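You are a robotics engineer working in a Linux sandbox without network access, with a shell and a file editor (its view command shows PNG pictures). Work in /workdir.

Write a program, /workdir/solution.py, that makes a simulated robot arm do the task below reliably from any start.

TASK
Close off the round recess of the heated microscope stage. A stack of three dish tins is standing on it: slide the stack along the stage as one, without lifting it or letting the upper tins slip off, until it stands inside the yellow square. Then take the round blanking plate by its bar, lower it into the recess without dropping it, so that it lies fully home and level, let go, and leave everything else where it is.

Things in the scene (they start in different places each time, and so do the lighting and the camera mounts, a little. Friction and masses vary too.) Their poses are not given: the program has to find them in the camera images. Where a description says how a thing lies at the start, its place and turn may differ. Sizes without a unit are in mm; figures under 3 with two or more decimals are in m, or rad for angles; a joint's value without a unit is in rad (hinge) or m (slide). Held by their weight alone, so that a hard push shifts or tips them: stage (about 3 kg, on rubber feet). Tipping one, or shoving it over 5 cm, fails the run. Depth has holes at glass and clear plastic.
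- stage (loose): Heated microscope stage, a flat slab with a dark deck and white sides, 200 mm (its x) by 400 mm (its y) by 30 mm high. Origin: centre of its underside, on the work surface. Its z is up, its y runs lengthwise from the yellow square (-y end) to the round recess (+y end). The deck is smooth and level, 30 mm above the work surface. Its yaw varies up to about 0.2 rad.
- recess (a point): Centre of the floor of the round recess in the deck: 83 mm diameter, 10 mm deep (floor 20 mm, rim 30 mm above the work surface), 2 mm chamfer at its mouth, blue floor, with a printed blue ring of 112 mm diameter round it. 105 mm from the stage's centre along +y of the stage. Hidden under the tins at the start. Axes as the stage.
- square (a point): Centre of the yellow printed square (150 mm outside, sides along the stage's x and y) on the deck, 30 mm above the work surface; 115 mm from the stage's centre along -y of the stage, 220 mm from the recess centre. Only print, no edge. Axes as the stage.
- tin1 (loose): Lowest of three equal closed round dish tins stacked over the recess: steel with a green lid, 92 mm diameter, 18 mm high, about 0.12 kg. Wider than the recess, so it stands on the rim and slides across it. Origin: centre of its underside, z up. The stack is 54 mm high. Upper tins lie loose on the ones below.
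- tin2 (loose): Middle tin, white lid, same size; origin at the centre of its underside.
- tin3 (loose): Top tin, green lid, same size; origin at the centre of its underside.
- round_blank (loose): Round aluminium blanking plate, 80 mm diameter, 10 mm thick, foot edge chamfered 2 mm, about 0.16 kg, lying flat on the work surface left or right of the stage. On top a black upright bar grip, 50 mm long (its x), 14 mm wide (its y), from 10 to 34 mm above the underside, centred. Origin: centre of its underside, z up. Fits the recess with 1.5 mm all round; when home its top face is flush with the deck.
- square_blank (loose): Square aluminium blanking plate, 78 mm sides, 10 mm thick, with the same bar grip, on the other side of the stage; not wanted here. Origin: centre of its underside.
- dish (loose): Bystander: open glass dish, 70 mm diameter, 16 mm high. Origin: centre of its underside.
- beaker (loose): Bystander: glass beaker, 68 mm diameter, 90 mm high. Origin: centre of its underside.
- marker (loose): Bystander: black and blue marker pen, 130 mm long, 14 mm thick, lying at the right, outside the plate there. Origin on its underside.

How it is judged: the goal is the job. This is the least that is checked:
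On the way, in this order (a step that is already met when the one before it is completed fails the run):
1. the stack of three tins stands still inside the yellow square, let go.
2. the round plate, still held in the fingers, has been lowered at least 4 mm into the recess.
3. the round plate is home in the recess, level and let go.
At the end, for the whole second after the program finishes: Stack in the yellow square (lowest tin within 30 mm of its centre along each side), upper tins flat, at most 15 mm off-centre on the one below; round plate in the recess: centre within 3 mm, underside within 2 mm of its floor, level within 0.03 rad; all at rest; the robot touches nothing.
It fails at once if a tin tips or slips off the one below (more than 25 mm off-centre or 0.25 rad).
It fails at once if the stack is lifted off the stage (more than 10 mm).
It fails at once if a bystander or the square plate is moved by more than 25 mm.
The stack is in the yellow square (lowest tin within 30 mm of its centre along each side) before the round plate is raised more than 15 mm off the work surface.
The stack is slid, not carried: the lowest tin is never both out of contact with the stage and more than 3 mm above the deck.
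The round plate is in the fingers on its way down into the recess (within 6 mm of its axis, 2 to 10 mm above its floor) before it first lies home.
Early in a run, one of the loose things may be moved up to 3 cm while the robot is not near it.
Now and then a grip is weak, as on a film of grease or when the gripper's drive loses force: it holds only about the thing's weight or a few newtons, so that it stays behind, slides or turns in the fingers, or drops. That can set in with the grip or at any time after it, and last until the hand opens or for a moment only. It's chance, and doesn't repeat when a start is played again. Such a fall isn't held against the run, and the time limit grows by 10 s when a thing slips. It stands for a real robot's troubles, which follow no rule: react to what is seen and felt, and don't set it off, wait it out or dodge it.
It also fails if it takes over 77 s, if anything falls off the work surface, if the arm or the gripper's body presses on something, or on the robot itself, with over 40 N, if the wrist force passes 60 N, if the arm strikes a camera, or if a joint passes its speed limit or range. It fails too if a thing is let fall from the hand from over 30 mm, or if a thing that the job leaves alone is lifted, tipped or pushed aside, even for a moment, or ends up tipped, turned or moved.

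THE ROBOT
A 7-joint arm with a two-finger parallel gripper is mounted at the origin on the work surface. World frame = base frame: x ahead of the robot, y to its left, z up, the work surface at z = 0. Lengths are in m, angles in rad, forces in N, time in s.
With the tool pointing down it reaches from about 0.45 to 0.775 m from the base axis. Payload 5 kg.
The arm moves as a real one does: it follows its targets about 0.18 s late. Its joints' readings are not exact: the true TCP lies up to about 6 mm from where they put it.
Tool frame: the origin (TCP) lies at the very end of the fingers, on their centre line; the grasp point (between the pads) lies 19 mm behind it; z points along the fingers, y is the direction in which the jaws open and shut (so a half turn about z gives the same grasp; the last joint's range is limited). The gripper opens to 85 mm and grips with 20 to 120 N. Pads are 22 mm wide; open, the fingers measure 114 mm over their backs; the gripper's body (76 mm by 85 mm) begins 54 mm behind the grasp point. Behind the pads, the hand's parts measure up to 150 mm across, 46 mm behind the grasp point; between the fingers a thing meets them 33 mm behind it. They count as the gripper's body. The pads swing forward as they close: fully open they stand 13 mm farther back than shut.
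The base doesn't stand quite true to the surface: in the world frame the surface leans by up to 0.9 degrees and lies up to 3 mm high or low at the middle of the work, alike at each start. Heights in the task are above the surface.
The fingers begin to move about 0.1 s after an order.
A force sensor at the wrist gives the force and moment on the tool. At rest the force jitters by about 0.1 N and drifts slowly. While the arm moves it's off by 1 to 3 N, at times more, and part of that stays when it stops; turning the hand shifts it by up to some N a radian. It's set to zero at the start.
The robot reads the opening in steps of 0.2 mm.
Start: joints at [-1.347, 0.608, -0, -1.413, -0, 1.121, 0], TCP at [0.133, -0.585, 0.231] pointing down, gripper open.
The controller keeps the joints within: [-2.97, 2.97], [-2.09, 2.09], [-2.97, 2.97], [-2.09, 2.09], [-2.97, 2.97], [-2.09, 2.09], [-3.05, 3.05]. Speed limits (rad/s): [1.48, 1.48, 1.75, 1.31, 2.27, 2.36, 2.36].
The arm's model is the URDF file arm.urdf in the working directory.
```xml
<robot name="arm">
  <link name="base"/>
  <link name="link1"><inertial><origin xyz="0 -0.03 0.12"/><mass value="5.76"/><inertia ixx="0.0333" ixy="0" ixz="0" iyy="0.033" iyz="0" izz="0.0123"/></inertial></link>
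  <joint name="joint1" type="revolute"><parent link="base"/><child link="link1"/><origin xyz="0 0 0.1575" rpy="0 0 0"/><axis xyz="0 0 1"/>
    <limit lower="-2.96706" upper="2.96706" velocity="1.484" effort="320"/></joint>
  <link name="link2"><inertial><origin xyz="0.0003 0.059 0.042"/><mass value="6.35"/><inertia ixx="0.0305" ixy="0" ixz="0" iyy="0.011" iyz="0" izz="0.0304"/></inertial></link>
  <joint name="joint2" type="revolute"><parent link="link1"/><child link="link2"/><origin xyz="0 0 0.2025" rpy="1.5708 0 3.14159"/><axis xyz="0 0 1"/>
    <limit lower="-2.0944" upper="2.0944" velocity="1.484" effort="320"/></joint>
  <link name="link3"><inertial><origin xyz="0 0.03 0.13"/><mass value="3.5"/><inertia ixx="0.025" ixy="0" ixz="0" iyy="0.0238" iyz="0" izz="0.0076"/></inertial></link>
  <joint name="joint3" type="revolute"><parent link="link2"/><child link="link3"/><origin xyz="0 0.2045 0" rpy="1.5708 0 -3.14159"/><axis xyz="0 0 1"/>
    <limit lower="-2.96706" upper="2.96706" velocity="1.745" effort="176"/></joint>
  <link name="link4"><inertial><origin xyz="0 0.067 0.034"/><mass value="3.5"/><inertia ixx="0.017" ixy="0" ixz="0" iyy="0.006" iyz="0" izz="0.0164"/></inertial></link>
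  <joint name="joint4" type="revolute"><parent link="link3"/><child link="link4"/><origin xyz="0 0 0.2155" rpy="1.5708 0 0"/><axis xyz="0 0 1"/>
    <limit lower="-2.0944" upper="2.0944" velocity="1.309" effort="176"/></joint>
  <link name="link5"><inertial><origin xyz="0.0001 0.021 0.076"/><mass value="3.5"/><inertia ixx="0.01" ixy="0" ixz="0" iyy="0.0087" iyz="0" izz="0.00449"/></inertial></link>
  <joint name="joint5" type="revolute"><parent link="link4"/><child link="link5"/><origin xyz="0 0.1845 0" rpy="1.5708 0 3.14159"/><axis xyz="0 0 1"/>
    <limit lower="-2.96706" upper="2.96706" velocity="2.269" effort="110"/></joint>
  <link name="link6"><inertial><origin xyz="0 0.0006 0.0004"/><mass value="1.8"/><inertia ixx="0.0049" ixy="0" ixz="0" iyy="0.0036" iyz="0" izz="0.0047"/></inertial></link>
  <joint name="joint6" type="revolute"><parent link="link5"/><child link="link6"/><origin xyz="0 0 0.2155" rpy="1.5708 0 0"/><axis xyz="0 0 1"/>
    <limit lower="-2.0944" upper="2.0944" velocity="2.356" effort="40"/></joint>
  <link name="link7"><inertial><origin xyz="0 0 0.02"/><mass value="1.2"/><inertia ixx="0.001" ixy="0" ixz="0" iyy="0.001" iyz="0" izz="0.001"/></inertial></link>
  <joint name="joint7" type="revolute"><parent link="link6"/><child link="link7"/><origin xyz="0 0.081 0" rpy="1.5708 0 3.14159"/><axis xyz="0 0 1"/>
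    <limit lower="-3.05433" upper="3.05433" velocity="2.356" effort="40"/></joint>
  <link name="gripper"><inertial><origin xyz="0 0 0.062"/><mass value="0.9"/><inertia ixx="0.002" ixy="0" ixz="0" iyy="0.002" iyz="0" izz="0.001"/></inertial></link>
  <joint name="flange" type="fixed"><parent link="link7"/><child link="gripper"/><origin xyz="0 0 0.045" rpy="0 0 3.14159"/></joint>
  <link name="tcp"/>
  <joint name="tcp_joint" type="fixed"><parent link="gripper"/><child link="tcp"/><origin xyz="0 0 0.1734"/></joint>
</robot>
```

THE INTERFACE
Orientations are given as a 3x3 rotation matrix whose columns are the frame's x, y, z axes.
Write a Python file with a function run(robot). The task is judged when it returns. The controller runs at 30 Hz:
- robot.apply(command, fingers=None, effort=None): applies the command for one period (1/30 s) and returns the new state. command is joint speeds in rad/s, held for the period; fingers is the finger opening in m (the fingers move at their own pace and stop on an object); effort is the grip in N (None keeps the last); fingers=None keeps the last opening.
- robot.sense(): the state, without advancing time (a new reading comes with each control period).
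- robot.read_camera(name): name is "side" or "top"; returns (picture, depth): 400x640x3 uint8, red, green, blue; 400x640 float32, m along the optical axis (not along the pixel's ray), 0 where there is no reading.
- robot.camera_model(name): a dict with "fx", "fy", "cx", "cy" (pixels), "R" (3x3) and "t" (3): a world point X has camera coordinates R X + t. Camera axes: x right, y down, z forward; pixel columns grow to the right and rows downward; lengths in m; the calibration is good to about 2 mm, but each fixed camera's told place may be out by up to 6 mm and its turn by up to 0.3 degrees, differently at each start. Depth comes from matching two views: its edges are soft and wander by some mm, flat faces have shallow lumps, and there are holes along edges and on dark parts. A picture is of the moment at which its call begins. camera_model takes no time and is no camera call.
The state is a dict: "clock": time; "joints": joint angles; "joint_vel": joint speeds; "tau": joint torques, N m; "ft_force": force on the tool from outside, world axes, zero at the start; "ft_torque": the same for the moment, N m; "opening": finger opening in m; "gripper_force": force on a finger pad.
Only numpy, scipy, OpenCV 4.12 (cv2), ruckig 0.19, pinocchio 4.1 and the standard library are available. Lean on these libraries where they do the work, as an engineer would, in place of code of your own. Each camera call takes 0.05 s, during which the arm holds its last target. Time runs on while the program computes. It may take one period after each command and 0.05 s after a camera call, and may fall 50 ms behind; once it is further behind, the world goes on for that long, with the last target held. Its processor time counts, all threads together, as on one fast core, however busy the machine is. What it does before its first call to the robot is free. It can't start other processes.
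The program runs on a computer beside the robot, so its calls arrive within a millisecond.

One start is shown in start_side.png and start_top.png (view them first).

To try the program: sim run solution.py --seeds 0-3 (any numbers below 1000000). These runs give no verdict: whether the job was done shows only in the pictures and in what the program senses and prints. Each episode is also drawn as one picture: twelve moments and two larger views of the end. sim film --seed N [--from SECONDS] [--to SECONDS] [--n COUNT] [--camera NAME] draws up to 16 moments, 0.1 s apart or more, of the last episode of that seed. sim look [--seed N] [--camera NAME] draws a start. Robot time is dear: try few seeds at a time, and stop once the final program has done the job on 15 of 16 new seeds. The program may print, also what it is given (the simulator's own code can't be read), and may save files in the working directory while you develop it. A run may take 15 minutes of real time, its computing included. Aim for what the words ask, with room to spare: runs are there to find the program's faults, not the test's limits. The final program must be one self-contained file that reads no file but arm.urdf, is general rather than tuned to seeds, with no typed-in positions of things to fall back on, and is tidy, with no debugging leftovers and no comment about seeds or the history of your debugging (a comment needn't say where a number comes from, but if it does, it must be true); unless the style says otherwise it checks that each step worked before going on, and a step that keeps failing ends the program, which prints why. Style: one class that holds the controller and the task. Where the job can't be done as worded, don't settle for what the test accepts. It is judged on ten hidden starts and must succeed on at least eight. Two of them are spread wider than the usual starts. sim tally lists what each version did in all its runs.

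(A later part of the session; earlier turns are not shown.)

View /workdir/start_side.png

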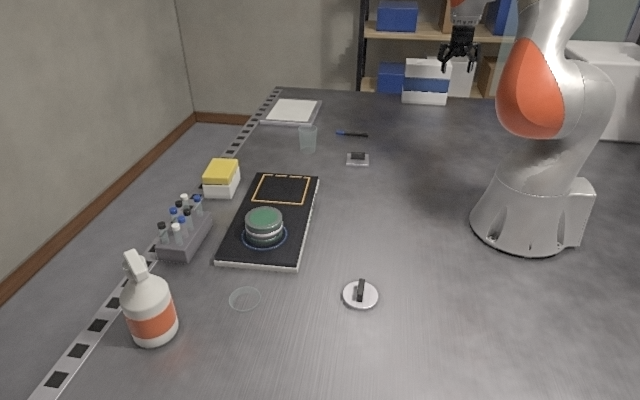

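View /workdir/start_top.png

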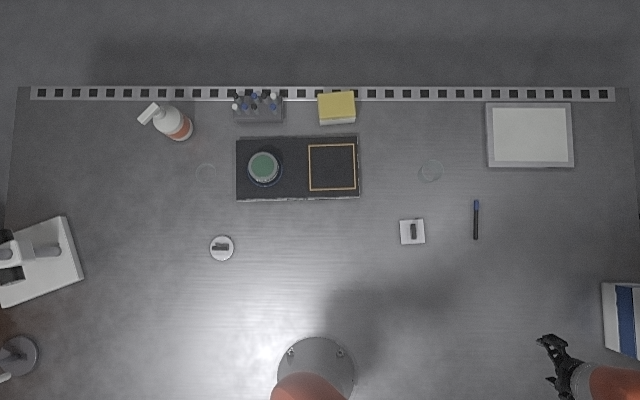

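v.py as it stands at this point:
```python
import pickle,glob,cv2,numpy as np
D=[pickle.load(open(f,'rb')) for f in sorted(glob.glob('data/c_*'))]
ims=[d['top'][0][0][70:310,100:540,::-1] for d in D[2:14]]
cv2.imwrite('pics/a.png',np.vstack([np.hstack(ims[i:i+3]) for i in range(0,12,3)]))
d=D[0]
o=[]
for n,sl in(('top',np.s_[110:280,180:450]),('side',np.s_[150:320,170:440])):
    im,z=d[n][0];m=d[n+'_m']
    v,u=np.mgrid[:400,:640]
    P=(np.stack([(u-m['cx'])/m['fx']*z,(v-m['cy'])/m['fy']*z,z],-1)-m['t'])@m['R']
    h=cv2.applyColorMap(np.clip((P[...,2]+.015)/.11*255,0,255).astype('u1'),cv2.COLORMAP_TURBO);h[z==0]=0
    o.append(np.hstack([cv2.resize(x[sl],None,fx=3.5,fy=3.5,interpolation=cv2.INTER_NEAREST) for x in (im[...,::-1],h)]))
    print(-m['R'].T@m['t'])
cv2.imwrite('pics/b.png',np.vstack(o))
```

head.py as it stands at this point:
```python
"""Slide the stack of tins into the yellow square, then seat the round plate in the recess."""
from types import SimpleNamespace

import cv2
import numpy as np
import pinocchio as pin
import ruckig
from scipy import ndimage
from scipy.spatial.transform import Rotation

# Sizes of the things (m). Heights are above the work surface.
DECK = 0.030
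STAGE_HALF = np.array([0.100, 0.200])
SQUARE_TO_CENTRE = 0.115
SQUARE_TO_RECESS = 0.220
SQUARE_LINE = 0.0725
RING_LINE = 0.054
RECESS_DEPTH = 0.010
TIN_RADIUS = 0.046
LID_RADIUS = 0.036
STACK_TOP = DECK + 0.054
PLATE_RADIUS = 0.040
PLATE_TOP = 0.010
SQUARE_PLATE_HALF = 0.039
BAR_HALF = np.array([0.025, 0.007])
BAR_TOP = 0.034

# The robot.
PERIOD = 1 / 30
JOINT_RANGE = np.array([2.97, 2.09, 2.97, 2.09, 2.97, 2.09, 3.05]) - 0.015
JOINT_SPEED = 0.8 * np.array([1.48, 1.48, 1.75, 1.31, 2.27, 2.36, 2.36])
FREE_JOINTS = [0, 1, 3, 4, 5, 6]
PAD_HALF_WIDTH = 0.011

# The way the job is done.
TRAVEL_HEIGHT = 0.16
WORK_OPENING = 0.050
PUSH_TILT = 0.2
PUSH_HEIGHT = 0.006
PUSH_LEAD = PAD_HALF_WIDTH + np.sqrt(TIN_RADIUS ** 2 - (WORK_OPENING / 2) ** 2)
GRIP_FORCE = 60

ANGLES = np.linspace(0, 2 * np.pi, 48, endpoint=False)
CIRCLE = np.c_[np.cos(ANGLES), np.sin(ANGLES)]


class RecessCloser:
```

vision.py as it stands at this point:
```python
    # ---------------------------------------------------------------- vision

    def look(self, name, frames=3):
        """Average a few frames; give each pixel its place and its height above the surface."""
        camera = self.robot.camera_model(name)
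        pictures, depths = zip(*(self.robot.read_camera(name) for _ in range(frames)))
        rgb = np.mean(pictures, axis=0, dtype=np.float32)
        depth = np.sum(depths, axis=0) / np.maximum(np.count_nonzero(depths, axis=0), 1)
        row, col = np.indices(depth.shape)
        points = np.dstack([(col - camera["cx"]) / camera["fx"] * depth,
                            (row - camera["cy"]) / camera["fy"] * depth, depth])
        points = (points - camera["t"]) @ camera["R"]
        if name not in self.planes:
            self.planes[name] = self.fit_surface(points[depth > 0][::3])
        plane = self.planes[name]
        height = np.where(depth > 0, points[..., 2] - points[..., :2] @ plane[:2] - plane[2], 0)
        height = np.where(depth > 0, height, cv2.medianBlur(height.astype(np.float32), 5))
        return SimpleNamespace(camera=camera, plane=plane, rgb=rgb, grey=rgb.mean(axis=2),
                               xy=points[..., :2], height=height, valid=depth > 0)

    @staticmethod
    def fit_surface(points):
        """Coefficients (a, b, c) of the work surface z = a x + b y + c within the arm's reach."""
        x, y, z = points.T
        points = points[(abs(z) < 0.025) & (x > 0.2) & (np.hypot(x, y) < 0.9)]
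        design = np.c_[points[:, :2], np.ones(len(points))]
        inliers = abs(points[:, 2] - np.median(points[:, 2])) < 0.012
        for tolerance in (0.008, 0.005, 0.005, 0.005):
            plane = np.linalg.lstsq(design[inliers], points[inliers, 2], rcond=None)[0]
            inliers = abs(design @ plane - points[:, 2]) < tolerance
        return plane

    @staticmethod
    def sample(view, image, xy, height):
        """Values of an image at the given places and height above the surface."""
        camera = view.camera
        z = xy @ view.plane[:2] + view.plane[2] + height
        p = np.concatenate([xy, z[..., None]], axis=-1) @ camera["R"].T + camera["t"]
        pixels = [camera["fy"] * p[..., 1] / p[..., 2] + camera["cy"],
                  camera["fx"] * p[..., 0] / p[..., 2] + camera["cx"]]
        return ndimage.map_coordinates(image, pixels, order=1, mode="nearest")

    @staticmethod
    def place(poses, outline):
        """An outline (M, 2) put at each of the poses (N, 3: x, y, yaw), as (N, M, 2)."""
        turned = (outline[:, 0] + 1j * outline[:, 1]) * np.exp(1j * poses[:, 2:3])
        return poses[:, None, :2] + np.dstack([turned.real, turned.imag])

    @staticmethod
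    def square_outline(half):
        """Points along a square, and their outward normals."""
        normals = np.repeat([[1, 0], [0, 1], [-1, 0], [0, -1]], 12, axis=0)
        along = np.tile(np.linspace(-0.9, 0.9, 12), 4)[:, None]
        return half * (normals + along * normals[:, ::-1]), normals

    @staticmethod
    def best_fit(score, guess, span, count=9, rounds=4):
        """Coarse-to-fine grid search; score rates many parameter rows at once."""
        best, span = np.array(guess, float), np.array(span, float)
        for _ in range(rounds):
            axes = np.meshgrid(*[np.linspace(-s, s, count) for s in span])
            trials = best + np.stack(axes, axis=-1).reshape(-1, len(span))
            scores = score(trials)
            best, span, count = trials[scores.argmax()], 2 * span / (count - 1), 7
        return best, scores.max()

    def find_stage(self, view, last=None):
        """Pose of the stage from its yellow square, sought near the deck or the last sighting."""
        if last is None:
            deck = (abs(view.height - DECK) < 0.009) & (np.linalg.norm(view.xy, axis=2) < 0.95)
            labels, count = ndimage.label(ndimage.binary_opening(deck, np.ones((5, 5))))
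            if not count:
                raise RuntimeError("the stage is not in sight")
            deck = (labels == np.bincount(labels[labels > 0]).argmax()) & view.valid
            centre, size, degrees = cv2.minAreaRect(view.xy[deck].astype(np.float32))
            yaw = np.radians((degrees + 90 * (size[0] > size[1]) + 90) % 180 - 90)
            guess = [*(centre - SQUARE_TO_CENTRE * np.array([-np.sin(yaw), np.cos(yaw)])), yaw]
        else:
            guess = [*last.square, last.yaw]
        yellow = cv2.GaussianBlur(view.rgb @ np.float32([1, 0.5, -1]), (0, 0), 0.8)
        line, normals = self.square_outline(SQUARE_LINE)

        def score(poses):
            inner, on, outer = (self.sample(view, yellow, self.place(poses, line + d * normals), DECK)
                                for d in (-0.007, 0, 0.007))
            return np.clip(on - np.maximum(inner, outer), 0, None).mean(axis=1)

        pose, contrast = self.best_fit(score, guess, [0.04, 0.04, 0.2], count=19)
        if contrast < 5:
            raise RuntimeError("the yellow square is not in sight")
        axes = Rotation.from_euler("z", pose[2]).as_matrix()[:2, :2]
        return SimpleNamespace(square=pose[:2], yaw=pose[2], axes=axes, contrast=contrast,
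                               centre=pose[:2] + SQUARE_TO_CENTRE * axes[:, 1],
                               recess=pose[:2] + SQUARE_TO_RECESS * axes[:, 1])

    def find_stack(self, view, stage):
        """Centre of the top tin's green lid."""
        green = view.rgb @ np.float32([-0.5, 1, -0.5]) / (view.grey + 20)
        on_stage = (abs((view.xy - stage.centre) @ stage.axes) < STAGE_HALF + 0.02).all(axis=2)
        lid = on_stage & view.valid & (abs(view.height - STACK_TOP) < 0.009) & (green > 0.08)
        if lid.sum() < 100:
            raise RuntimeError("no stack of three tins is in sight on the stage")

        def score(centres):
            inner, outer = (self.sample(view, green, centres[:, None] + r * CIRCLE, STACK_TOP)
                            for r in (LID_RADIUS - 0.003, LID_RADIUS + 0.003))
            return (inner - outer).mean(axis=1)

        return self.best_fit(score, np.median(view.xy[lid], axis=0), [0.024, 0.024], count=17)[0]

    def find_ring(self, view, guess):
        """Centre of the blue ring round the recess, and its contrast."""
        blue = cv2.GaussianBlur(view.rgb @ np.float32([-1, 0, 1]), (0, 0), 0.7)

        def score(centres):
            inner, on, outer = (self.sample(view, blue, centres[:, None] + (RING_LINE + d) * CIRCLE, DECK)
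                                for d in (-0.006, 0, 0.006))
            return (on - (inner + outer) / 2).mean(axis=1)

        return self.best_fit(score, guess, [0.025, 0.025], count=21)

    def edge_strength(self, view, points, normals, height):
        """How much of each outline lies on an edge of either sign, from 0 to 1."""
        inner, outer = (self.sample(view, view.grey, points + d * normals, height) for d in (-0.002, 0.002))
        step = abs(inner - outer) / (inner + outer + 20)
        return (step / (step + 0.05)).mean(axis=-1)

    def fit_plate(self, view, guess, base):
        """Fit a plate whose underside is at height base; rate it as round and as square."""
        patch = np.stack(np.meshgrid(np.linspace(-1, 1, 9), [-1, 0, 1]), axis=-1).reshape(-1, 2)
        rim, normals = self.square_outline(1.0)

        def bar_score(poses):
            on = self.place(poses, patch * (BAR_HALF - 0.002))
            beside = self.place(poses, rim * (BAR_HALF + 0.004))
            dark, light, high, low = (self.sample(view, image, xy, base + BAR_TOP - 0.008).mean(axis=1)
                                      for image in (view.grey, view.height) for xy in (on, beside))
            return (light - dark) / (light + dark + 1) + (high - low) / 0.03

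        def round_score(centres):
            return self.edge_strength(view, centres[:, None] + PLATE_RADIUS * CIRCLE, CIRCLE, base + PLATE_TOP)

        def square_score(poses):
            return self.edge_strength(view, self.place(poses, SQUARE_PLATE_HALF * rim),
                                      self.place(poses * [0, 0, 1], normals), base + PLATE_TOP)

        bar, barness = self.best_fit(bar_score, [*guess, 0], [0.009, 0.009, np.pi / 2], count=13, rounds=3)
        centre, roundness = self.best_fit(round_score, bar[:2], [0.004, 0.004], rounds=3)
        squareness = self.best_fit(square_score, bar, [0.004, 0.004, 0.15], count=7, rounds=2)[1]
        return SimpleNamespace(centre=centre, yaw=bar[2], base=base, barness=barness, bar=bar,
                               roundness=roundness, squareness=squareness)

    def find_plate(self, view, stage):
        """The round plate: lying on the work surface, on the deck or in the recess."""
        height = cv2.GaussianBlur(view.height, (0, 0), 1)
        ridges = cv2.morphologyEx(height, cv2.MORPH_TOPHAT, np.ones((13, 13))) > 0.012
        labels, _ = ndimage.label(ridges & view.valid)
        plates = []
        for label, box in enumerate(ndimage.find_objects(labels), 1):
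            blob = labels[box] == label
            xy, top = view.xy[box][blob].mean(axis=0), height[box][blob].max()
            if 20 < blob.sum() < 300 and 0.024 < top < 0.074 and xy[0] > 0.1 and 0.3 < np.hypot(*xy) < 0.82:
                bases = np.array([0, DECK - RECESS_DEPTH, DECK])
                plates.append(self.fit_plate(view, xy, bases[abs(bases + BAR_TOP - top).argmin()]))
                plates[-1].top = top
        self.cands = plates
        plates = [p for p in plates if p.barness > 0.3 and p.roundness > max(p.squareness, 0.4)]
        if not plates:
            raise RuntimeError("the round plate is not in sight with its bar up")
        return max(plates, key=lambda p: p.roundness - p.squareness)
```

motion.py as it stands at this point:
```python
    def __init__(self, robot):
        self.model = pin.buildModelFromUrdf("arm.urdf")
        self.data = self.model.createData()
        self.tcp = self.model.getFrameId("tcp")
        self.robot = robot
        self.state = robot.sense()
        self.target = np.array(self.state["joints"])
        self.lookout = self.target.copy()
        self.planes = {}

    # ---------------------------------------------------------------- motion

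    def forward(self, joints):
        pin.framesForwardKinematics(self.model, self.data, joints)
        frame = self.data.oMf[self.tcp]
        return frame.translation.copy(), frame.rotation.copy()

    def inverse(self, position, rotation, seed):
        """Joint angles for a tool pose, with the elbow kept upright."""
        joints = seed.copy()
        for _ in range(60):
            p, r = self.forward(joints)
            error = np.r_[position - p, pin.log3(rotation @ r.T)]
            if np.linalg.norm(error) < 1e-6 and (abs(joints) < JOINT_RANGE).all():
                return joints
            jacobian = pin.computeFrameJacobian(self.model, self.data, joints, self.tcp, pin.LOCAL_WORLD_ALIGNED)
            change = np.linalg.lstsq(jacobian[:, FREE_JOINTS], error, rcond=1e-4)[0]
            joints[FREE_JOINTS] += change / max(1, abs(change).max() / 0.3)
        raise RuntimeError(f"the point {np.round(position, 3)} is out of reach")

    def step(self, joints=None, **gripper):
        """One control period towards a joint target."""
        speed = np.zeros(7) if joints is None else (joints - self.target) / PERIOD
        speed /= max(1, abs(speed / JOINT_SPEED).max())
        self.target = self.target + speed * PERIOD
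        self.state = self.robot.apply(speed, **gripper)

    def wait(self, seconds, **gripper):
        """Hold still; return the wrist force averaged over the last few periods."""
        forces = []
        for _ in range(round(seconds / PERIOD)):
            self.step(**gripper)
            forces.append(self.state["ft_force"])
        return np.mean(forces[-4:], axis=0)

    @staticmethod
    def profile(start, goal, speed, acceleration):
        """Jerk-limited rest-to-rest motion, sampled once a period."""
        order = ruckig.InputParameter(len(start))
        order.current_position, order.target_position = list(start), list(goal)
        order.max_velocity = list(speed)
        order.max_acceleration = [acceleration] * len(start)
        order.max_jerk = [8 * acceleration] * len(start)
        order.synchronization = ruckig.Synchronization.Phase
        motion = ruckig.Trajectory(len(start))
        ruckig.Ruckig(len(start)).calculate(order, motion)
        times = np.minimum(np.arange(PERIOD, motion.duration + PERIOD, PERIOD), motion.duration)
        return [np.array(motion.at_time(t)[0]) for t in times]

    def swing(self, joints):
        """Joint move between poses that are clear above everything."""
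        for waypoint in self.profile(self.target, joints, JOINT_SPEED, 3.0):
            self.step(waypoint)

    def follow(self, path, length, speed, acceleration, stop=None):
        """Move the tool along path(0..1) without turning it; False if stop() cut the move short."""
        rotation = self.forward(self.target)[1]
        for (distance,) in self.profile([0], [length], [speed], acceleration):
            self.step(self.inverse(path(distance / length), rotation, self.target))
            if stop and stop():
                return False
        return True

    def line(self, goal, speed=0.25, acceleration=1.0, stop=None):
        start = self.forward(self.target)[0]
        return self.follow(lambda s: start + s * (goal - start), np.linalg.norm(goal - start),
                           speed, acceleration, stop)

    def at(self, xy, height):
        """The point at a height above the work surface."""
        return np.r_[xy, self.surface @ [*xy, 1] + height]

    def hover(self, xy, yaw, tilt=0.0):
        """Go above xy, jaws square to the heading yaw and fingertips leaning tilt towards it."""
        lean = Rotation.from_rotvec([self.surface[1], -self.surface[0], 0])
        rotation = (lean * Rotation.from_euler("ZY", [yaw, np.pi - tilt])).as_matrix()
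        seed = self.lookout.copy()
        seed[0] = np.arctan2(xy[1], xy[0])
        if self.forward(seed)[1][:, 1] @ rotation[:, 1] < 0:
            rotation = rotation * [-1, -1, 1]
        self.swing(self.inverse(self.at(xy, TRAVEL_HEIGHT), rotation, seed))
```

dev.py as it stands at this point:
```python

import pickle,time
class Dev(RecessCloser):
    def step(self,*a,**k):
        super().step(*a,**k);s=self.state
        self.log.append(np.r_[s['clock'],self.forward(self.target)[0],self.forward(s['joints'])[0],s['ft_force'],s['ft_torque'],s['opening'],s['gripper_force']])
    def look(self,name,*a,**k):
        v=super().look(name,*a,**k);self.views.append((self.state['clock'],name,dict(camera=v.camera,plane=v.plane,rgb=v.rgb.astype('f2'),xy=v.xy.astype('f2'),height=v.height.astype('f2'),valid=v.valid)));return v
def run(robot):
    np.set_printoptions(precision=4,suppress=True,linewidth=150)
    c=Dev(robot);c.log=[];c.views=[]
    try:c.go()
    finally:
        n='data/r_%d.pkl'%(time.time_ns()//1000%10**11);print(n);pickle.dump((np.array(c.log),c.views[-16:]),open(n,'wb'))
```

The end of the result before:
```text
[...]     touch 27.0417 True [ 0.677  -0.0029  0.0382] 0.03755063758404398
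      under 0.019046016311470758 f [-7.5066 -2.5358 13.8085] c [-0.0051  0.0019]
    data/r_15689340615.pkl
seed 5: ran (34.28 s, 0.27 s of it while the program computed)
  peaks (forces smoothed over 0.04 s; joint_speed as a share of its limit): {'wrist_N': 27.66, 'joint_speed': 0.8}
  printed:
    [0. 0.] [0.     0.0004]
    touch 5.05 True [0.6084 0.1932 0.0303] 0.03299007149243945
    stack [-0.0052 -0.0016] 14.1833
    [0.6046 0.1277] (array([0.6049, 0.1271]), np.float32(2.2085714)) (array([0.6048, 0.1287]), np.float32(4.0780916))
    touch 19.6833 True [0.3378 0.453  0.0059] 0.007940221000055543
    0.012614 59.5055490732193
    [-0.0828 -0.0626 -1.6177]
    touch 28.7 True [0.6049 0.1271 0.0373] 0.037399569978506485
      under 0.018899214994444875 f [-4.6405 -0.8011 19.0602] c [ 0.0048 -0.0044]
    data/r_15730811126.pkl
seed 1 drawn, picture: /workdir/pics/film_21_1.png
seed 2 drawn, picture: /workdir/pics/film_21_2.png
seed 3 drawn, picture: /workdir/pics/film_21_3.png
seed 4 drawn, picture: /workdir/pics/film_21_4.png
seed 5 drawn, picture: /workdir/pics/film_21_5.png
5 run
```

```bash
cd /workdir; cat > t2.py <<'E'
import pickle,glob,time
exec(open('head.py').read()+open('vision.py').read())
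np.set_printoptions(precision=2,suppress=True,linewidth=150)
c=RecessCloser();rows=[]
def V(d):
    v=SimpleNamespace(**d)
    for k in('rgb','xy','height'):setattr(v,k,d[k].astype('f4'))
    v.grey=v.rgb.mean(2);return v
for f in sorted(glob.glob('data/r_*')):
    L,vs=pickle.load(open(f,'rb'));vs=[V(v[2]) for v in vs];st=c.find_stage(vs[0]);row=[]
    for v in vs[3:]:
        m=v.camera;p=m['R']@np.r_[st.recess,.03]+m['t'];x,y=int(m['fx']*p[0]/p[2]+m['cx']),int(m['fy']*p[1]/p[2]+m['cy'])
        row.append(cv2.resize(np.clip(v.rgb[y-30:y+30,x-32:x+32,::-1]*1.4,0,255).astype('u1'),None,fx=4.5,fy=4.5,interpolation=cv2.INTER_CUBIC))
    rows.append(np.hstack(row))
    i=np.where(L[:,13]<.02)[0][0];print(f);print(L[i-7:i+4,7:]*[1,1,1,1,1,1,1e3,1])
    v=vs[-2];st=c.find_stage(v);r=c.find_ring(v,st.recess)
    print([c.sample(v,v.grey,r[0]+q*CIRCLE,.03).mean().round().item() for q in np.arange(.044,.064,.002)])
    try:p=c.find_plate(v,st);print('final',(p.centre-r[0])*1e3,(r[0]-st.recess)*1e3,r[1],p)
    except Exception as e:print(e,c.cands)
cv2.imwrite('pics/a.png',np.vstack(rows))
E
python3 t2.py
```

View /workdir/pics/a.png

```text
data/r_15689340615.pkl
[[ 2.26 -0.92 -0.07 -0.03 -0.07  0.01 49.98  0.  ]
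 [ 2.3  -0.93 -0.13 -0.04 -0.05  0.02 46.41  0.  ]
 [ 2.34 -0.81 -0.1  -0.03 -0.07  0.02 41.65  0.  ]
 [ 2.37 -0.95 -0.38 -0.02 -0.07  0.01 36.65  0.  ]
 [ 2.38 -0.97 -0.04 -0.03 -0.07  0.01 31.65  0.  ]
 [ 2.49 -0.91  0.09 -0.04 -0.09  0.03 26.66  0.  ]
 [ 2.73 -1.78  0.32 -0.13 -0.1   0.02 21.66  0.15]
 [ 2.12 -1.45  0.34 -0.15 -0.05 -0.   16.66  0.3 ]
 [-3.21  2.78 16.34  0.4   0.74  0.05 12.61 61.05]
 [ 2.47 -0.66  4.01 -0.07 -0.03 -0.   12.61 59.51]
 [ 2.13 -0.54  6.27 -0.13  0.02 -0.01 12.61 60.07]]
[46.0, 53.0, 56.0, 57.0, 63.0, 74.0, 80.0, 73.0, 62.0, 59.0, 59.0]
final [0.37 0.75] [-0.46 -0.83] 3.5174491 namespace(centre=array([ 0.68, -0.  ]), yaw=np.float64(-0.14544410433286076), base=np.float64(0.019999999999999997), barness=np.float32(0.81627727), bar=array([ 0.68, -0.  , -0.15]), roundness=np.float32(0.8886094), squareness=np.float32(0.71763414), top=np.float32(0.0503045))
data/r_15689896495.pkl
[[-1.43 -0.28 -0.35  0.02  0.02 -0.01 49.98  0.  ]
 [-1.47 -0.3  -0.46  0.01  0.02 -0.01 46.41  0.  ]
 [-1.46 -0.28 -0.38  0.    0.03 -0.   41.65  0.  ]
 [-1.41 -0.18 -0.29  0.    0.03  0.   36.65  0.  ]
 [-1.52 -0.32 -0.24  0.02  0.03 -0.01 31.65  0.  ]
 [-1.53 -0.26 -0.36  0.01  0.03  0.01 26.66  0.  ]
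 [-1.39 -0.3  -0.24  0.01  0.01  0.   21.66  0.  ]
 [-1.44 -0.52 -0.43 -0.    0.03  0.01 16.66  0.  ]
 [-7.99 -4.76 17.57 -0.45  1.08 -0.   12.61 61.16]
 [-1.36 -0.61  4.88  0.03  0.09  0.02 12.61 59.59]
 [-1.65 -0.53  5.9   0.05  0.18  0.01 12.61 59.74]]
[48.0, 52.0, 52.0, 53.0, 57.0, 69.0, 79.0, 72.0, 60.0, 55.0, 55.0]
final [1.29 0.06] [0.   0.37] 3.390828 namespace(centre=array([ 0.63, -0.01]), yaw=np.float64(0.6108652381980152), base=np.float64(0.019999999999999997), barness=np.float32(0.7317177), bar=array([ 0.62, -0.01,  0.61]), roundness=np.float32(0.8891236), squareness=np.float32(0.735625), top=np.float32(0.04985537))
data/r_15695968209.pkl
[[-0.89  1.58 -0.02 -0.01  0.    0.   49.98  0.  ]
 [-0.84  1.49 -0.18 -0.03  0.02 -0.02 46.41  0.  ]
 [-0.9   1.4  -0.29 -0.01  0.   -0.   41.65  0.  ]
 [-0.97  1.47 -0.36 -0.02  0.   -0.01 36.65  0.  ]
 [-0.93  1.57 -0.23 -0.    0.01 -0.01 31.65  0.  ]
 [-0.8   1.59 -0.22 -0.01 -0.   -0.01 26.66  0.  ]
 [-0.86  1.59 -0.25 -0.02  0.01  0.01 21.66  0.06]
 [-0.53  1.2  -0.28 -0.03 -0.    0.   16.66  0.  ]
 [-5.64  6.51 18.03  0.69  0.68  0.   12.61 61.15]
 [-0.96  1.57  4.12 -0.05 -0.01 -0.01 12.61 59.45]
 [-1.3   1.89  6.39 -0.07 -0.02 -0.01 12.61 59.96]]
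[44.0, 48.0, 49.0, 49.0, 51.0, 59.0, 68.0, 61.0, 52.0, 50.0, 50.0]
final [ 0.38 -0.24] [-0.28 -0.56] 2.6326158 namespace(centre=array([0.53, 0.09]), yaw=np.float64(0.49450995473172654), base=np.float64(0.019999999999999997), barness=np.float32(0.7433754), bar=array([0.53, 0.09, 0.49]), roundness=np.float32(0.88487595), squareness=np.float32(0.7061185), top=np.float32(0.047259312))
data/r_15698895789.pkl
[[-0.48 -0.39 -0.18 -0.01  0.01 -0.01 49.98  0.  ]
 [-0.6  -0.63 -0.23 -0.01  0.01 -0.01 46.41  0.  ]
 [-0.48 -0.37 -0.3   0.02  0.   -0.01 41.65  0.  ]
 [-0.64 -0.48 -0.19  0.    0.01  0.   36.65  0.  ]
 [-0.73 -0.81  0.53 -0.    0.02 -0.02 31.65  0.  ]
 [ 0.08 -0.8   0.43 -0.02 -0.08 -0.01 26.66  0.11]
 [-0.36 -0.45  0.27  0.   -0.08 -0.01 21.66  0.17]
 [-0.05 -0.59  0.33 -0.01 -0.13  0.   16.66  0.29]
 [-5.36  1.83 14.71  0.44  0.49  0.01 12.61 61.57]
 [-1.65 -0.07  4.65  0.11  0.04  0.02 12.61 60.48]
 [-1.65 -0.08  6.02  0.09 -0.03 -0.   12.61 60.74]]
[60.0, 67.0, 69.0, 68.0, 71.0, 80.0, 88.0, 84.0, 74.0, 70.0, 70.0]
final [-0.36  0.1 ] [-0.09  0.65] 3.77126 namespace(centre=array([0.55, 0.2 ]), yaw=np.float64(1.3962634015954634), base=np.float64(0.019999999999999997), barness=np.float32(0.5618471), bar=array([0.55, 0.2 , 1.4 ]), roundness=np.float32(0.8556054), squareness=np.float32(0.65311307), top=np.float32(0.047581263))
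data/r_15730811126.pkl
[[-1.21 -2.32 -0.25 -0.12  0.08  0.08 49.98  0.  ]
 [-1.18 -2.08 -0.23 -0.12  0.09  0.1  46.41  0.  ]
 [-1.07 -2.02 -0.21 -0.11  0.09  0.08 41.65  0.  ]
 [-1.08 -1.96 -0.31 -0.12  0.08  0.1  36.65  0.  ]
 [-1.2  -2.16 -0.19 -0.12  0.06  0.1  31.65  0.  ]
 [-1.13 -2.14 -0.26 -0.12  0.07  0.08 26.66  0.  ]
 [-1.1  -2.22 -0.19 -0.12  0.08  0.09 21.66  0.  ]
 [-1.37 -2.54 -0.18 -0.14  0.09  0.07 16.66  0.  ]
 [-5.89 -7.71 19.13 -0.81  0.78  0.06 12.61 60.96]
 [-1.06 -2.47  4.6  -0.12  0.11  0.11 12.61 59.09]
 [-1.49 -2.87  6.75 -0.06  0.17  0.11 12.61 59.51]]
[42.0, 43.0, 43.0, 44.0, 51.0, 68.0, 75.0, 65.0, 52.0, 47.0, 47.0]
final [-1.7  -0.02] [ 0.19 -0.65] 3.7248166 namespace(centre=array([0.6 , 0.13]), yaw=np.float64(0.14544410433286073), base=np.float64(0.019999999999999997), barness=np.float32(0.8352865), bar=array([0.6 , 0.13, 0.15]), roundness=np.float32(0.8772912), squareness=np.float32(0.77762777), top=np.float32(0.052164473))
```

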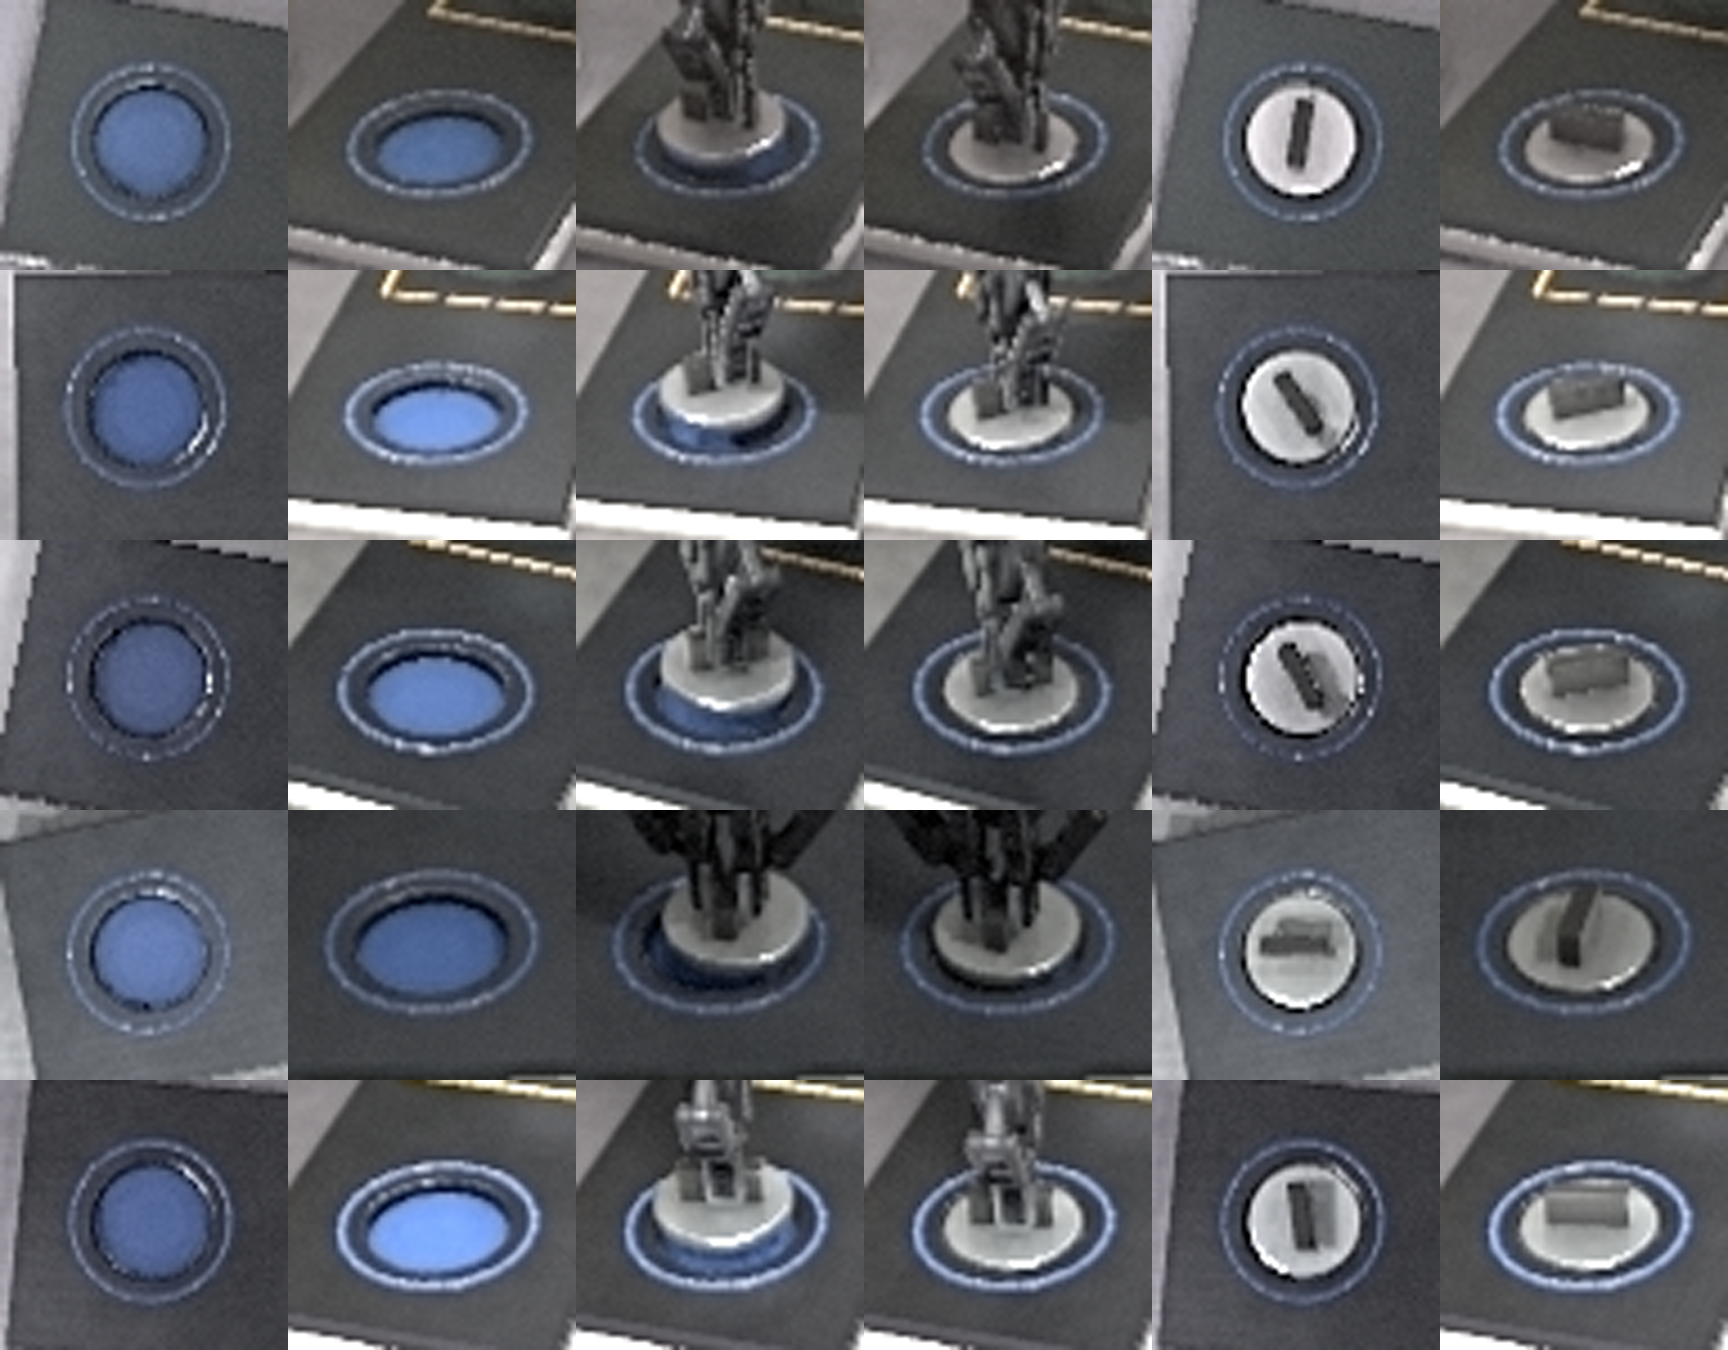

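```bash
cd /workdir; python3 - <<'E'
s=open('head.py').read()
s=s.replace("RING_LINE = 0.054","RING_LINE = 0.056").replace("GRIP_FORCE = 60\n","""PUSH_RUN_UP = 0.028
STACK_TOLERANCE = 0.020
APPROACH_OPENING = 0.064
GRIP_FORCE = 50
GRIP_RISE = 0.006  # above the touch on the plate: room for the pads' swing as they close
HOLD_HEIGHT = PLATE_TOP + GRIP_RISE  # of the tool above the held plate's underside
CARRY_CLEARANCE = 0.025
TOUCH_FORCE = 3.0
BUMP_FORCE = 15.0
ATTEMPTS = 3
""").replace("PAD_HALF_WIDTH = 0.011\n","PAD_HALF_WIDTH = 0.011\nREACH = (0.43, 0.77)\n").replace("PUSH_HEIGHT = 0.006","PUSH_HEIGHT = 0.007")
s=s.replace("(WORK_OPENING / 2) ** 2)\n","(WORK_OPENING / 2) ** 2)  # tool to tin centre\n")
s+='    """Controller and task. The top camera finds things, touch finds heights, the side camera aims the plate."""\n\n'
open('head.py','w').write(s)

s=open('vision.py').read()
a=s.index("    def find_ring");b=s.index("    def edge_strength")
s=s[:a]+'''    def find_ring(self, view, guess):
        """Centre of the blue ring round the recess."""
        blue = np.log(cv2.GaussianBlur(view.rgb[..., 2], (0, 0), 0.7) + 10)

        def score(centres):
            inner, on, outer = (self.sample(view, blue, centres[:, None] + (RING_LINE + d) * CIRCLE, DECK)
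                                for d in (-0.007, 0, 0.007))
            return np.clip(on - np.maximum(inner, outer), 0, 0.5).mean(axis=1)

        centre, contrast = self.best_fit(score, guess, [0.024, 0.024], count=25)
        self.dbg = contrast
        if contrast < 0.04:
            raise RuntimeError("the blue ring is not in sight")
        return centre

    def find_held_plate(self, view, guess, base):
        """Centre of the plate in the hand, from the part of its top edge that the fingers leave in view."""
        red = np.log(view.rgb[..., 0] + 10)
        towards_camera = (-view.camera["t"] @ view.camera["R"])[:2] - guess
        arc = CIRCLE[CIRCLE @ towards_camera > -0.6 * np.linalg.norm(towards_camera)]

        def score(centres):
            face, inner, outer = (self.sample(view, red, centres[:, None] + (PLATE_RADIUS + d) * arc, base + PLATE_TOP)
                                  for d in (-0.007, -0.002, 0.002))
            return np.tanh(2 * (np.minimum(face, inner) - outer)).mean(axis=1)

        centre, contrast = self.best_fit(score, guess, [0.04, 0.04], count=41)
        self.dbg = contrast
        return centre if contrast > 0.2 else None

'''+s[b:]
s=s.replace("def find_plate(self, view, stage)","def find_plate(self, view)")
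open('vision.py','w').write(s)

s=open('motion.py').read()
s=s.replace("        self.planes = {}\n","        self.planes = {}  # the work surface as each camera sees it\n        self.surface = None  # the work surface as the arm feels it\n")
s+='''    def withdraw(self):
        """Open the hand, rise straight up and leave the cameras' view."""
        if self.state["opening"] < WORK_OPENING - 0.005:
            self.wait(0.5, fingers=WORK_OPENING)
        self.line(self.at(self.forward(self.target)[0][:2], TRAVEL_HEIGHT))
        self.swing(self.lookout)

    def halt(self):
        """Bring the target back to where the lagging arm is."""
        self.step(np.array(self.state["joints"]))

    def touch(self, lowest, speed=0.008):
        """Sink, yielding sideways, until something bears the tool; None if it gets down to height lowest."""
        rest = self.wait(0.35)
        position, rotation = self.forward(self.target)
        while position[2] > self.at(position[:2], lowest)[2]:
            force = self.state["ft_force"] - rest[:3]
            if force[2] > TOUCH_FORCE:
                position[2] = self.forward(self.state["joints"])[0][2]
                self.step(self.inverse(position, rotation, self.target))
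                wrench = self.wait(0.17) - rest
                if wrench[2] > TOUCH_FORCE:
                    return SimpleNamespace(xy=position[:2], height=position[2] - self.at(position[:2], 0)[2],
                                           force=wrench[:3], moment=wrench[3:])
            position += PERIOD * np.r_[0.0008 * (force[:2] - np.clip(force[:2], -1.5, 1.5)), -speed]
            self.step(self.inverse(position, rotation, self.target))
        return None

'''
s=s.replace('''the wrist force averaged over the last few periods."""
        forces = []''','''the wrist force and moment averaged over the last few periods."""
        wrenches = []''').replace('forces.append(self.state["ft_force"])','wrenches.append(np.r_[self.state["ft_force"], self.state["ft_torque"]])').replace("forces[-4:]","wrenches[-4:]")
a=s.index("    def halt");b=s.index("    def touch");s=s[:a]+s[b:]
s=s.replace('''            if stop and stop():
                return False''','''            if stop and stop():
                reached = np.array(self.state["joints"])
                for _ in range(6):
                    self.step(reached)
                return False''')
open('motion.py','w').write(s)
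E
sed -i 's/^REACH = .*/&\nSENSOR_TO_TCP = 0.1734/' head.py
cat > task.py <<'E'

    # ---------------------------------------------------------------- the stack

    def report(self, text):
        print(f"{self.state['clock']:5.1f} s  {text}")

    def feel_deck(self, stage):
        """Touch the bare deck, to refer all heights to the fingertips."""
        spot = stage.centre - 0.04 * stage.axes[:, 1]
        self.hover(spot, stage.yaw - np.pi / 2)
        self.line(self.at(spot, DECK + 0.014))
        contact = self.touch(DECK - 0.020, speed=0.010)
        if contact is None:
            raise RuntimeError("the deck was not felt where it was seen")
        self.surface[2] += contact.height - DECK
        self.line(self.at(spot, TRAVEL_HEIGHT))

    def push_stack(self, stage, stack):
        """Push the lowest tin with both fingertips, which cradle it and keep it on the line."""
        for _ in range(ATTEMPTS):
            heading = (stage.square - stack) / np.linalg.norm(stage.square - stack)
            start = stack - (PUSH_LEAD + PUSH_RUN_UP) * heading
            end = stage.square - PUSH_LEAD * heading
            self.hover(start, np.arctan2(heading[1], heading[0]), PUSH_TILT)
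            self.wait(0.2)
            view, before = self.look("top"), np.r_[stack, stage.square]
            stage = self.find_stage(view, stage)
            stack = self.find_stack(view, stage)
            if abs(np.r_[stack, stage.square] - before).max() < 0.003:
                break
        else:
            raise RuntimeError("the stack does not stay in one place")
        self.line(self.at(start, DECK + PUSH_HEIGHT))
        rest = self.wait(0.2)[:3]
        if not self.line(self.at(end, DECK + PUSH_HEIGHT), 0.06, 0.04, stop=lambda: self.bumped(rest)):
            self.report("the stack resists the push")
        self.wait(0.2)
        self.line(self.at(self.forward(self.target)[0][:2] - 0.02 * heading, DECK + PUSH_HEIGHT))

    def bumped(self, rest):
        return np.linalg.norm(self.state["ft_force"] - rest) > BUMP_FORCE

    def clear_recess(self):
        """Slide the stack into the yellow square and see that it stands there."""
        view = self.look("top")
        stage = self.find_stage(view)
        stack = self.find_stack(view, stage)
        if self.surface is None:
            self.surface = (view.plane + self.look("side", frames=1).plane) / 2
            self.feel_deck(stage)
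        self.push_stack(stage, stack)
        self.withdraw()
        view = self.look("top")
        self.check_stack(view, self.find_stage(view))

    def check_stack(self, view, stage):
        offset = abs((self.find_stack(view, stage) - stage.square) @ stage.axes).max()
        if offset > STACK_TOLERANCE:
            raise RuntimeError(f"the stack is {1000 * offset:.0f} mm from the middle of the yellow square")
        self.report(f"the stack is in the yellow square, {1000 * offset:.0f} mm from its middle")

    # ---------------------------------------------------------------- the plate

    def holding(self):
        return abs(self.state["opening"] - 2 * BAR_HALF[1]) < 0.005

    def check_hold(self):
        if not self.holding():
            raise RuntimeError("the plate is not in the fingers")

    def grip(self, base):
        """With the fingers astride the bar: feel for the plate's top, then close just above it."""
        contact = self.touch(base - 0.005)
        if contact is None:
            raise RuntimeError("the plate was not felt where it was seen")
        self.line(self.at(contact.xy, contact.height + GRIP_RISE))
        for _ in range(ATTEMPTS):
            for opening in np.linspace(WORK_OPENING, 0, 22):
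                self.step(fingers=opening)
            self.wait(0.25)
            self.check_hold()
            if self.state["gripper_force"] > GRIP_FORCE / 2:
                return
            self.report("the grip is weak; gripping again")
            self.wait(0.5, fingers=WORK_OPENING)
        raise RuntimeError("the grip stays weak")

    def plan_route(self, view, plate, goal):
        """Bow the way to the goal so that the plate can stay low: (path, length, height of what it passes)."""
        glass = ndimage.binary_opening(~view.valid, np.ones((5, 5)))
        heights = np.where(glass, 0.1, cv2.medianBlur(view.height.astype(np.float32), 3))
        heights[np.linalg.norm(view.xy - plate.centre, axis=2) < PLATE_RADIUS] = 0
        start = self.forward(self.target)[0][:2]
        chord = goal - start
        s = np.linspace(0, 1, 60)[:, None]
        footprint = np.concatenate([r * CIRCLE for r in (0.03, PLATE_RADIUS + CARRY_CLEARANCE)])

        def curve(s, bow):
            return start + s * chord + 4 * s * (1 - s) * bow * np.array([-chord[1], chord[0]])

        routes = []
        for bow in np.arange(-10, 11) * 0.04:
            xy = curve(s, bow)
            radius = np.linalg.norm(xy, axis=1)
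            if bow == 0 or REACH[0] < radius.min() and radius.max() < REACH[1]:
                tallest = self.sample(view, heights, xy[:, None] + footprint, 2 * DECK).max()
                tallest = DECK if tallest < DECK + 0.012 else min(tallest, 0.1)
                length = np.linalg.norm(np.diff(xy, axis=0), axis=1).sum()
                routes.append((length + 10 * tallest, bow, length, tallest))
        _, bow, length, tallest = min(routes)
        return lambda s: curve(s, bow), length, tallest

    def carry(self, route, length, tallest):
        """Lift the plate and take it along the route, watching the grip and the wrist force."""
        height = tallest + CARRY_CLEARANCE + HOLD_HEIGHT
        rest = self.wait(0.1)[:3]

        def trouble():
            return not self.holding() or self.bumped(rest)

        arrived = (self.line(self.at(route(0), height), 0.15, 0.5, stop=lambda: not self.holding())
                   and self.follow(lambda s: self.at(route(s), height), length, 0.25, 0.6, stop=trouble)
                   and self.line(self.at(route(1), DECK + CARRY_CLEARANCE + HOLD_HEIGHT), 0.15, 0.5, stop=trouble))
        self.check_hold()
        if not arrived:
            self.touch(0, speed=0.015)
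            raise RuntimeError("the plate met something on the way and was set down")

    def aim(self, ring, base):
        """Where the hand must be for the held plate to be centred in the ring, by the side camera."""
        centre = self.find_held_plate(self.look("side", frames=2), ring, base)
        here = self.forward(self.target)[0][:2]
        return here if centre is None else here + ring - centre

    @staticmethod
    def nudge(contact):
        """Step towards the recess: the way its chamfer pushes, or away from where the flat rim bears."""
        sideways = np.linalg.norm(contact.force[:2])
        if sideways > 0.4 * contact.force[2]:
            return 0.002 * contact.force[:2] / sideways
        moment = contact.moment + np.cross([0, 0, SENSOR_TO_TCP + PLATE_TOP], contact.force)
        return 0.003 * np.array([moment[1], -moment[0]]) / np.linalg.norm(moment[:2])

    def seat(self, ring):
        """Lower the held plate onto the recess floor; False if it does not get there with this grip."""
        hover = DECK + 0.005
        if self.touch(hover + HOLD_HEIGHT, speed=0.015):
            return False
        self.wait(0.3)
        self.check_hold()
        xy = self.aim(ring, hover)
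        for attempt in range(5):
            self.line(self.at(xy, hover + HOLD_HEIGHT), 0.05, 0.3)
            contact = self.touch(DECK - RECESS_DEPTH + HOLD_HEIGHT - 0.008)
            self.check_hold()
            if contact is None:
                return False
            depth = DECK + HOLD_HEIGHT - contact.height
            self.report(f"the plate bears {1000 * depth:.1f} mm below the deck")
            if depth > RECESS_DEPTH - 0.0025:
                return True
            if not -0.002 < depth < 0.005:
                return False
            # On the flat rim the plate's height is certain, which makes a second look worth more than the first.
            xy = self.aim(ring, DECK) if attempt == 0 and depth < 0.001 else contact.xy + self.nudge(contact)
            hover = DECK + 0.003
            self.line(self.at(contact.xy, hover + HOLD_HEIGHT))
        return False

    def regrip(self, stage):
        """Stand the plate on the bare deck beside the recess, grip it afresh and bring it back."""
        height = DECK + CARRY_CLEARANCE + HOLD_HEIGHT
        spot = stage.recess - 0.08 * stage.axes[:, 1]
        self.line(self.at(self.forward(self.target)[0][:2], height))
        self.line(self.at(spot, height))
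        contact = self.touch(DECK + PLATE_TOP, speed=0.015)
        self.check_hold()
        if contact is None:
            raise RuntimeError("the deck was not felt under the plate")
        self.wait(0.5, fingers=WORK_OPENING)
        self.grip(DECK)
        self.line(self.at(spot, height))
        self.line(self.at(stage.recess, height))

    def close_recess(self):
        """Fetch the round plate from wherever it lies, seat it, let go and see that it is home."""
        view = self.look("top")
        stage, plate = self.find_stage(view), self.find_plate(view)
        ring = self.find_ring(self.look("side"), stage.recess)
        self.step(fingers=APPROACH_OPENING)
        self.hover(plate.centre, plate.yaw)
        self.line(self.at(plate.centre, plate.base + PLATE_TOP + 0.008))
        self.step(fingers=WORK_OPENING)
        self.grip(plate.base)
        self.carry(*self.plan_route(view, plate, stage.recess))
        if not self.seat(ring):
            self.report("the plate does not go home as it sits in the fingers; gripping it afresh")
            self.regrip(stage)
            if not self.seat(ring):
                raise RuntimeError("the plate does not go into the recess")
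        self.withdraw()
        view = self.look("top")
        stage, plate = self.find_stage(view), self.find_plate(view)
        offset = np.linalg.norm(plate.centre - self.find_ring(view, stage.recess))
        if offset > 0.005:
            raise RuntimeError(f"the plate lies {1000 * offset:.0f} mm from the middle of the recess")
        self.report(f"the plate is home, seen {1000 * offset:.1f} mm from the middle of the recess")

    # ---------------------------------------------------------------- the job

    def attempt(self, job):
        """Try a step a few times, each from a fresh look; False if it keeps failing."""
        for _ in range(ATTEMPTS):
            try:
                job()
                return True
            except RuntimeError as fault:
                self.report(f"{job.__name__} failed: {fault}")
                self.withdraw()
        return False

    def run(self):
        self.step(fingers=WORK_OPENING, effort=GRIP_FORCE)
        done = self.attempt(self.clear_recess) and self.attempt(self.close_recess)
        self.report("done" if done else f"stopped: that step failed {ATTEMPTS} times")


def run(robot):
    RecessCloser(robot).run()
E
cat > dev.py <<'E'

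import pickle,time
class Dev(RecessCloser):
    def step(self,*a,**k):
        super().step(*a,**k);s=self.state
        self.log.append(np.r_[s['clock'],self.forward(self.target)[0],self.forward(s['joints'])[0],s['ft_force'],s['ft_torque'],s['opening'],s['gripper_force']])
    def look(self,name,*a,**k):
        v=super().look(name,*a,**k);self.views.append((self.state['clock'],name,v));return v
    def aim(self,*a):
        r=super().aim(*a);print('   aim',(r-self.forward(self.target)[0][:2])*1e3,getattr(self,'dbg',0));return r
    def touch(self,*a,**k):
        r=super().touch(*a,**k)
        if r:print('   touch %.1f s h %.1f'%(self.state['clock'],r.height*1e3),r.force,'grip %.0f'%self.state['gripper_force'])
        return r
    def plan_route(self,v,p,g):
        r=super().plan_route(v,p,g);print('   route',r[0](0),r[0](.5),r[0](1),'%.3f'%r[2]);return r
def run(robot):
    np.set_printoptions(precision=2,suppress=True,linewidth=150)
    c=Dev(robot);c.log=[];c.views=[]
    try:c.run()
    finally:
        n='data/r_%d.pkl'%(time.time_ns()//1000%10**11);print(n)
        pickle.dump((np.array(c.log),[(t,m,dict(camera=v.camera,plane=v.plane,rgb=v.rgb.astype('f2'),xy=v.xy.astype('f2'),height=v.height.astype('f2'),valid=v.valid)) for t,m,v in c.views[-18:]]),open(n,'wb'))
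E
cat > t3.py <<'E'
exec(open('t2.py').read().split("for f in")[0])
for f in sorted(glob.glob('data/r_*')):
    L,W=pickle.load(open(f,'rb'));vs=[V(v[2]) for v in W];st=c.find_stage(vs[3])
    c.find_ring(vs[3],st.recess);d0=c.dbg;r=c.find_ring(vs[4],st.recess);d=c.dbg;p=c.find_held_plate(vs[5],r,.038)
    xy=lambda i:L[np.searchsorted(L[:,0],W[i][0]),4:6]
    print(d0,d,c.dbg,'aim',(r-p)*1e3,'moved',(xy(6)-xy(5))*1e3,'seated',(c.find_held_plate(vs[-1],r,.02)-r)*1e3)
E
python3 t3.py
```

```text
0.16160999 0.1980394 0.6363691 aim [-0.52 -6.59] moved [-0.21 -0.24] seated [-0.15  5.19]
0.17591071 0.1939768 0.6675505 aim [ 0.89 -5.26] moved [-0.05  0.08] seated [0.07 2.81]
0.1310501 0.32563356 0.71126777 aim [ 3.63 -2.3 ] moved [2.01 1.81] seated [-0.07  1.56]
0.118002765 0.24888682 0.8159369 aim [10.44 -2.07] moved [9.54 1.36] seated [0.74 2.07]
0.24712867 0.39186382 0.71414244 aim [ 0.89 -4.15] moved [0.22 0.03] seated [-0.67  1.85]
```

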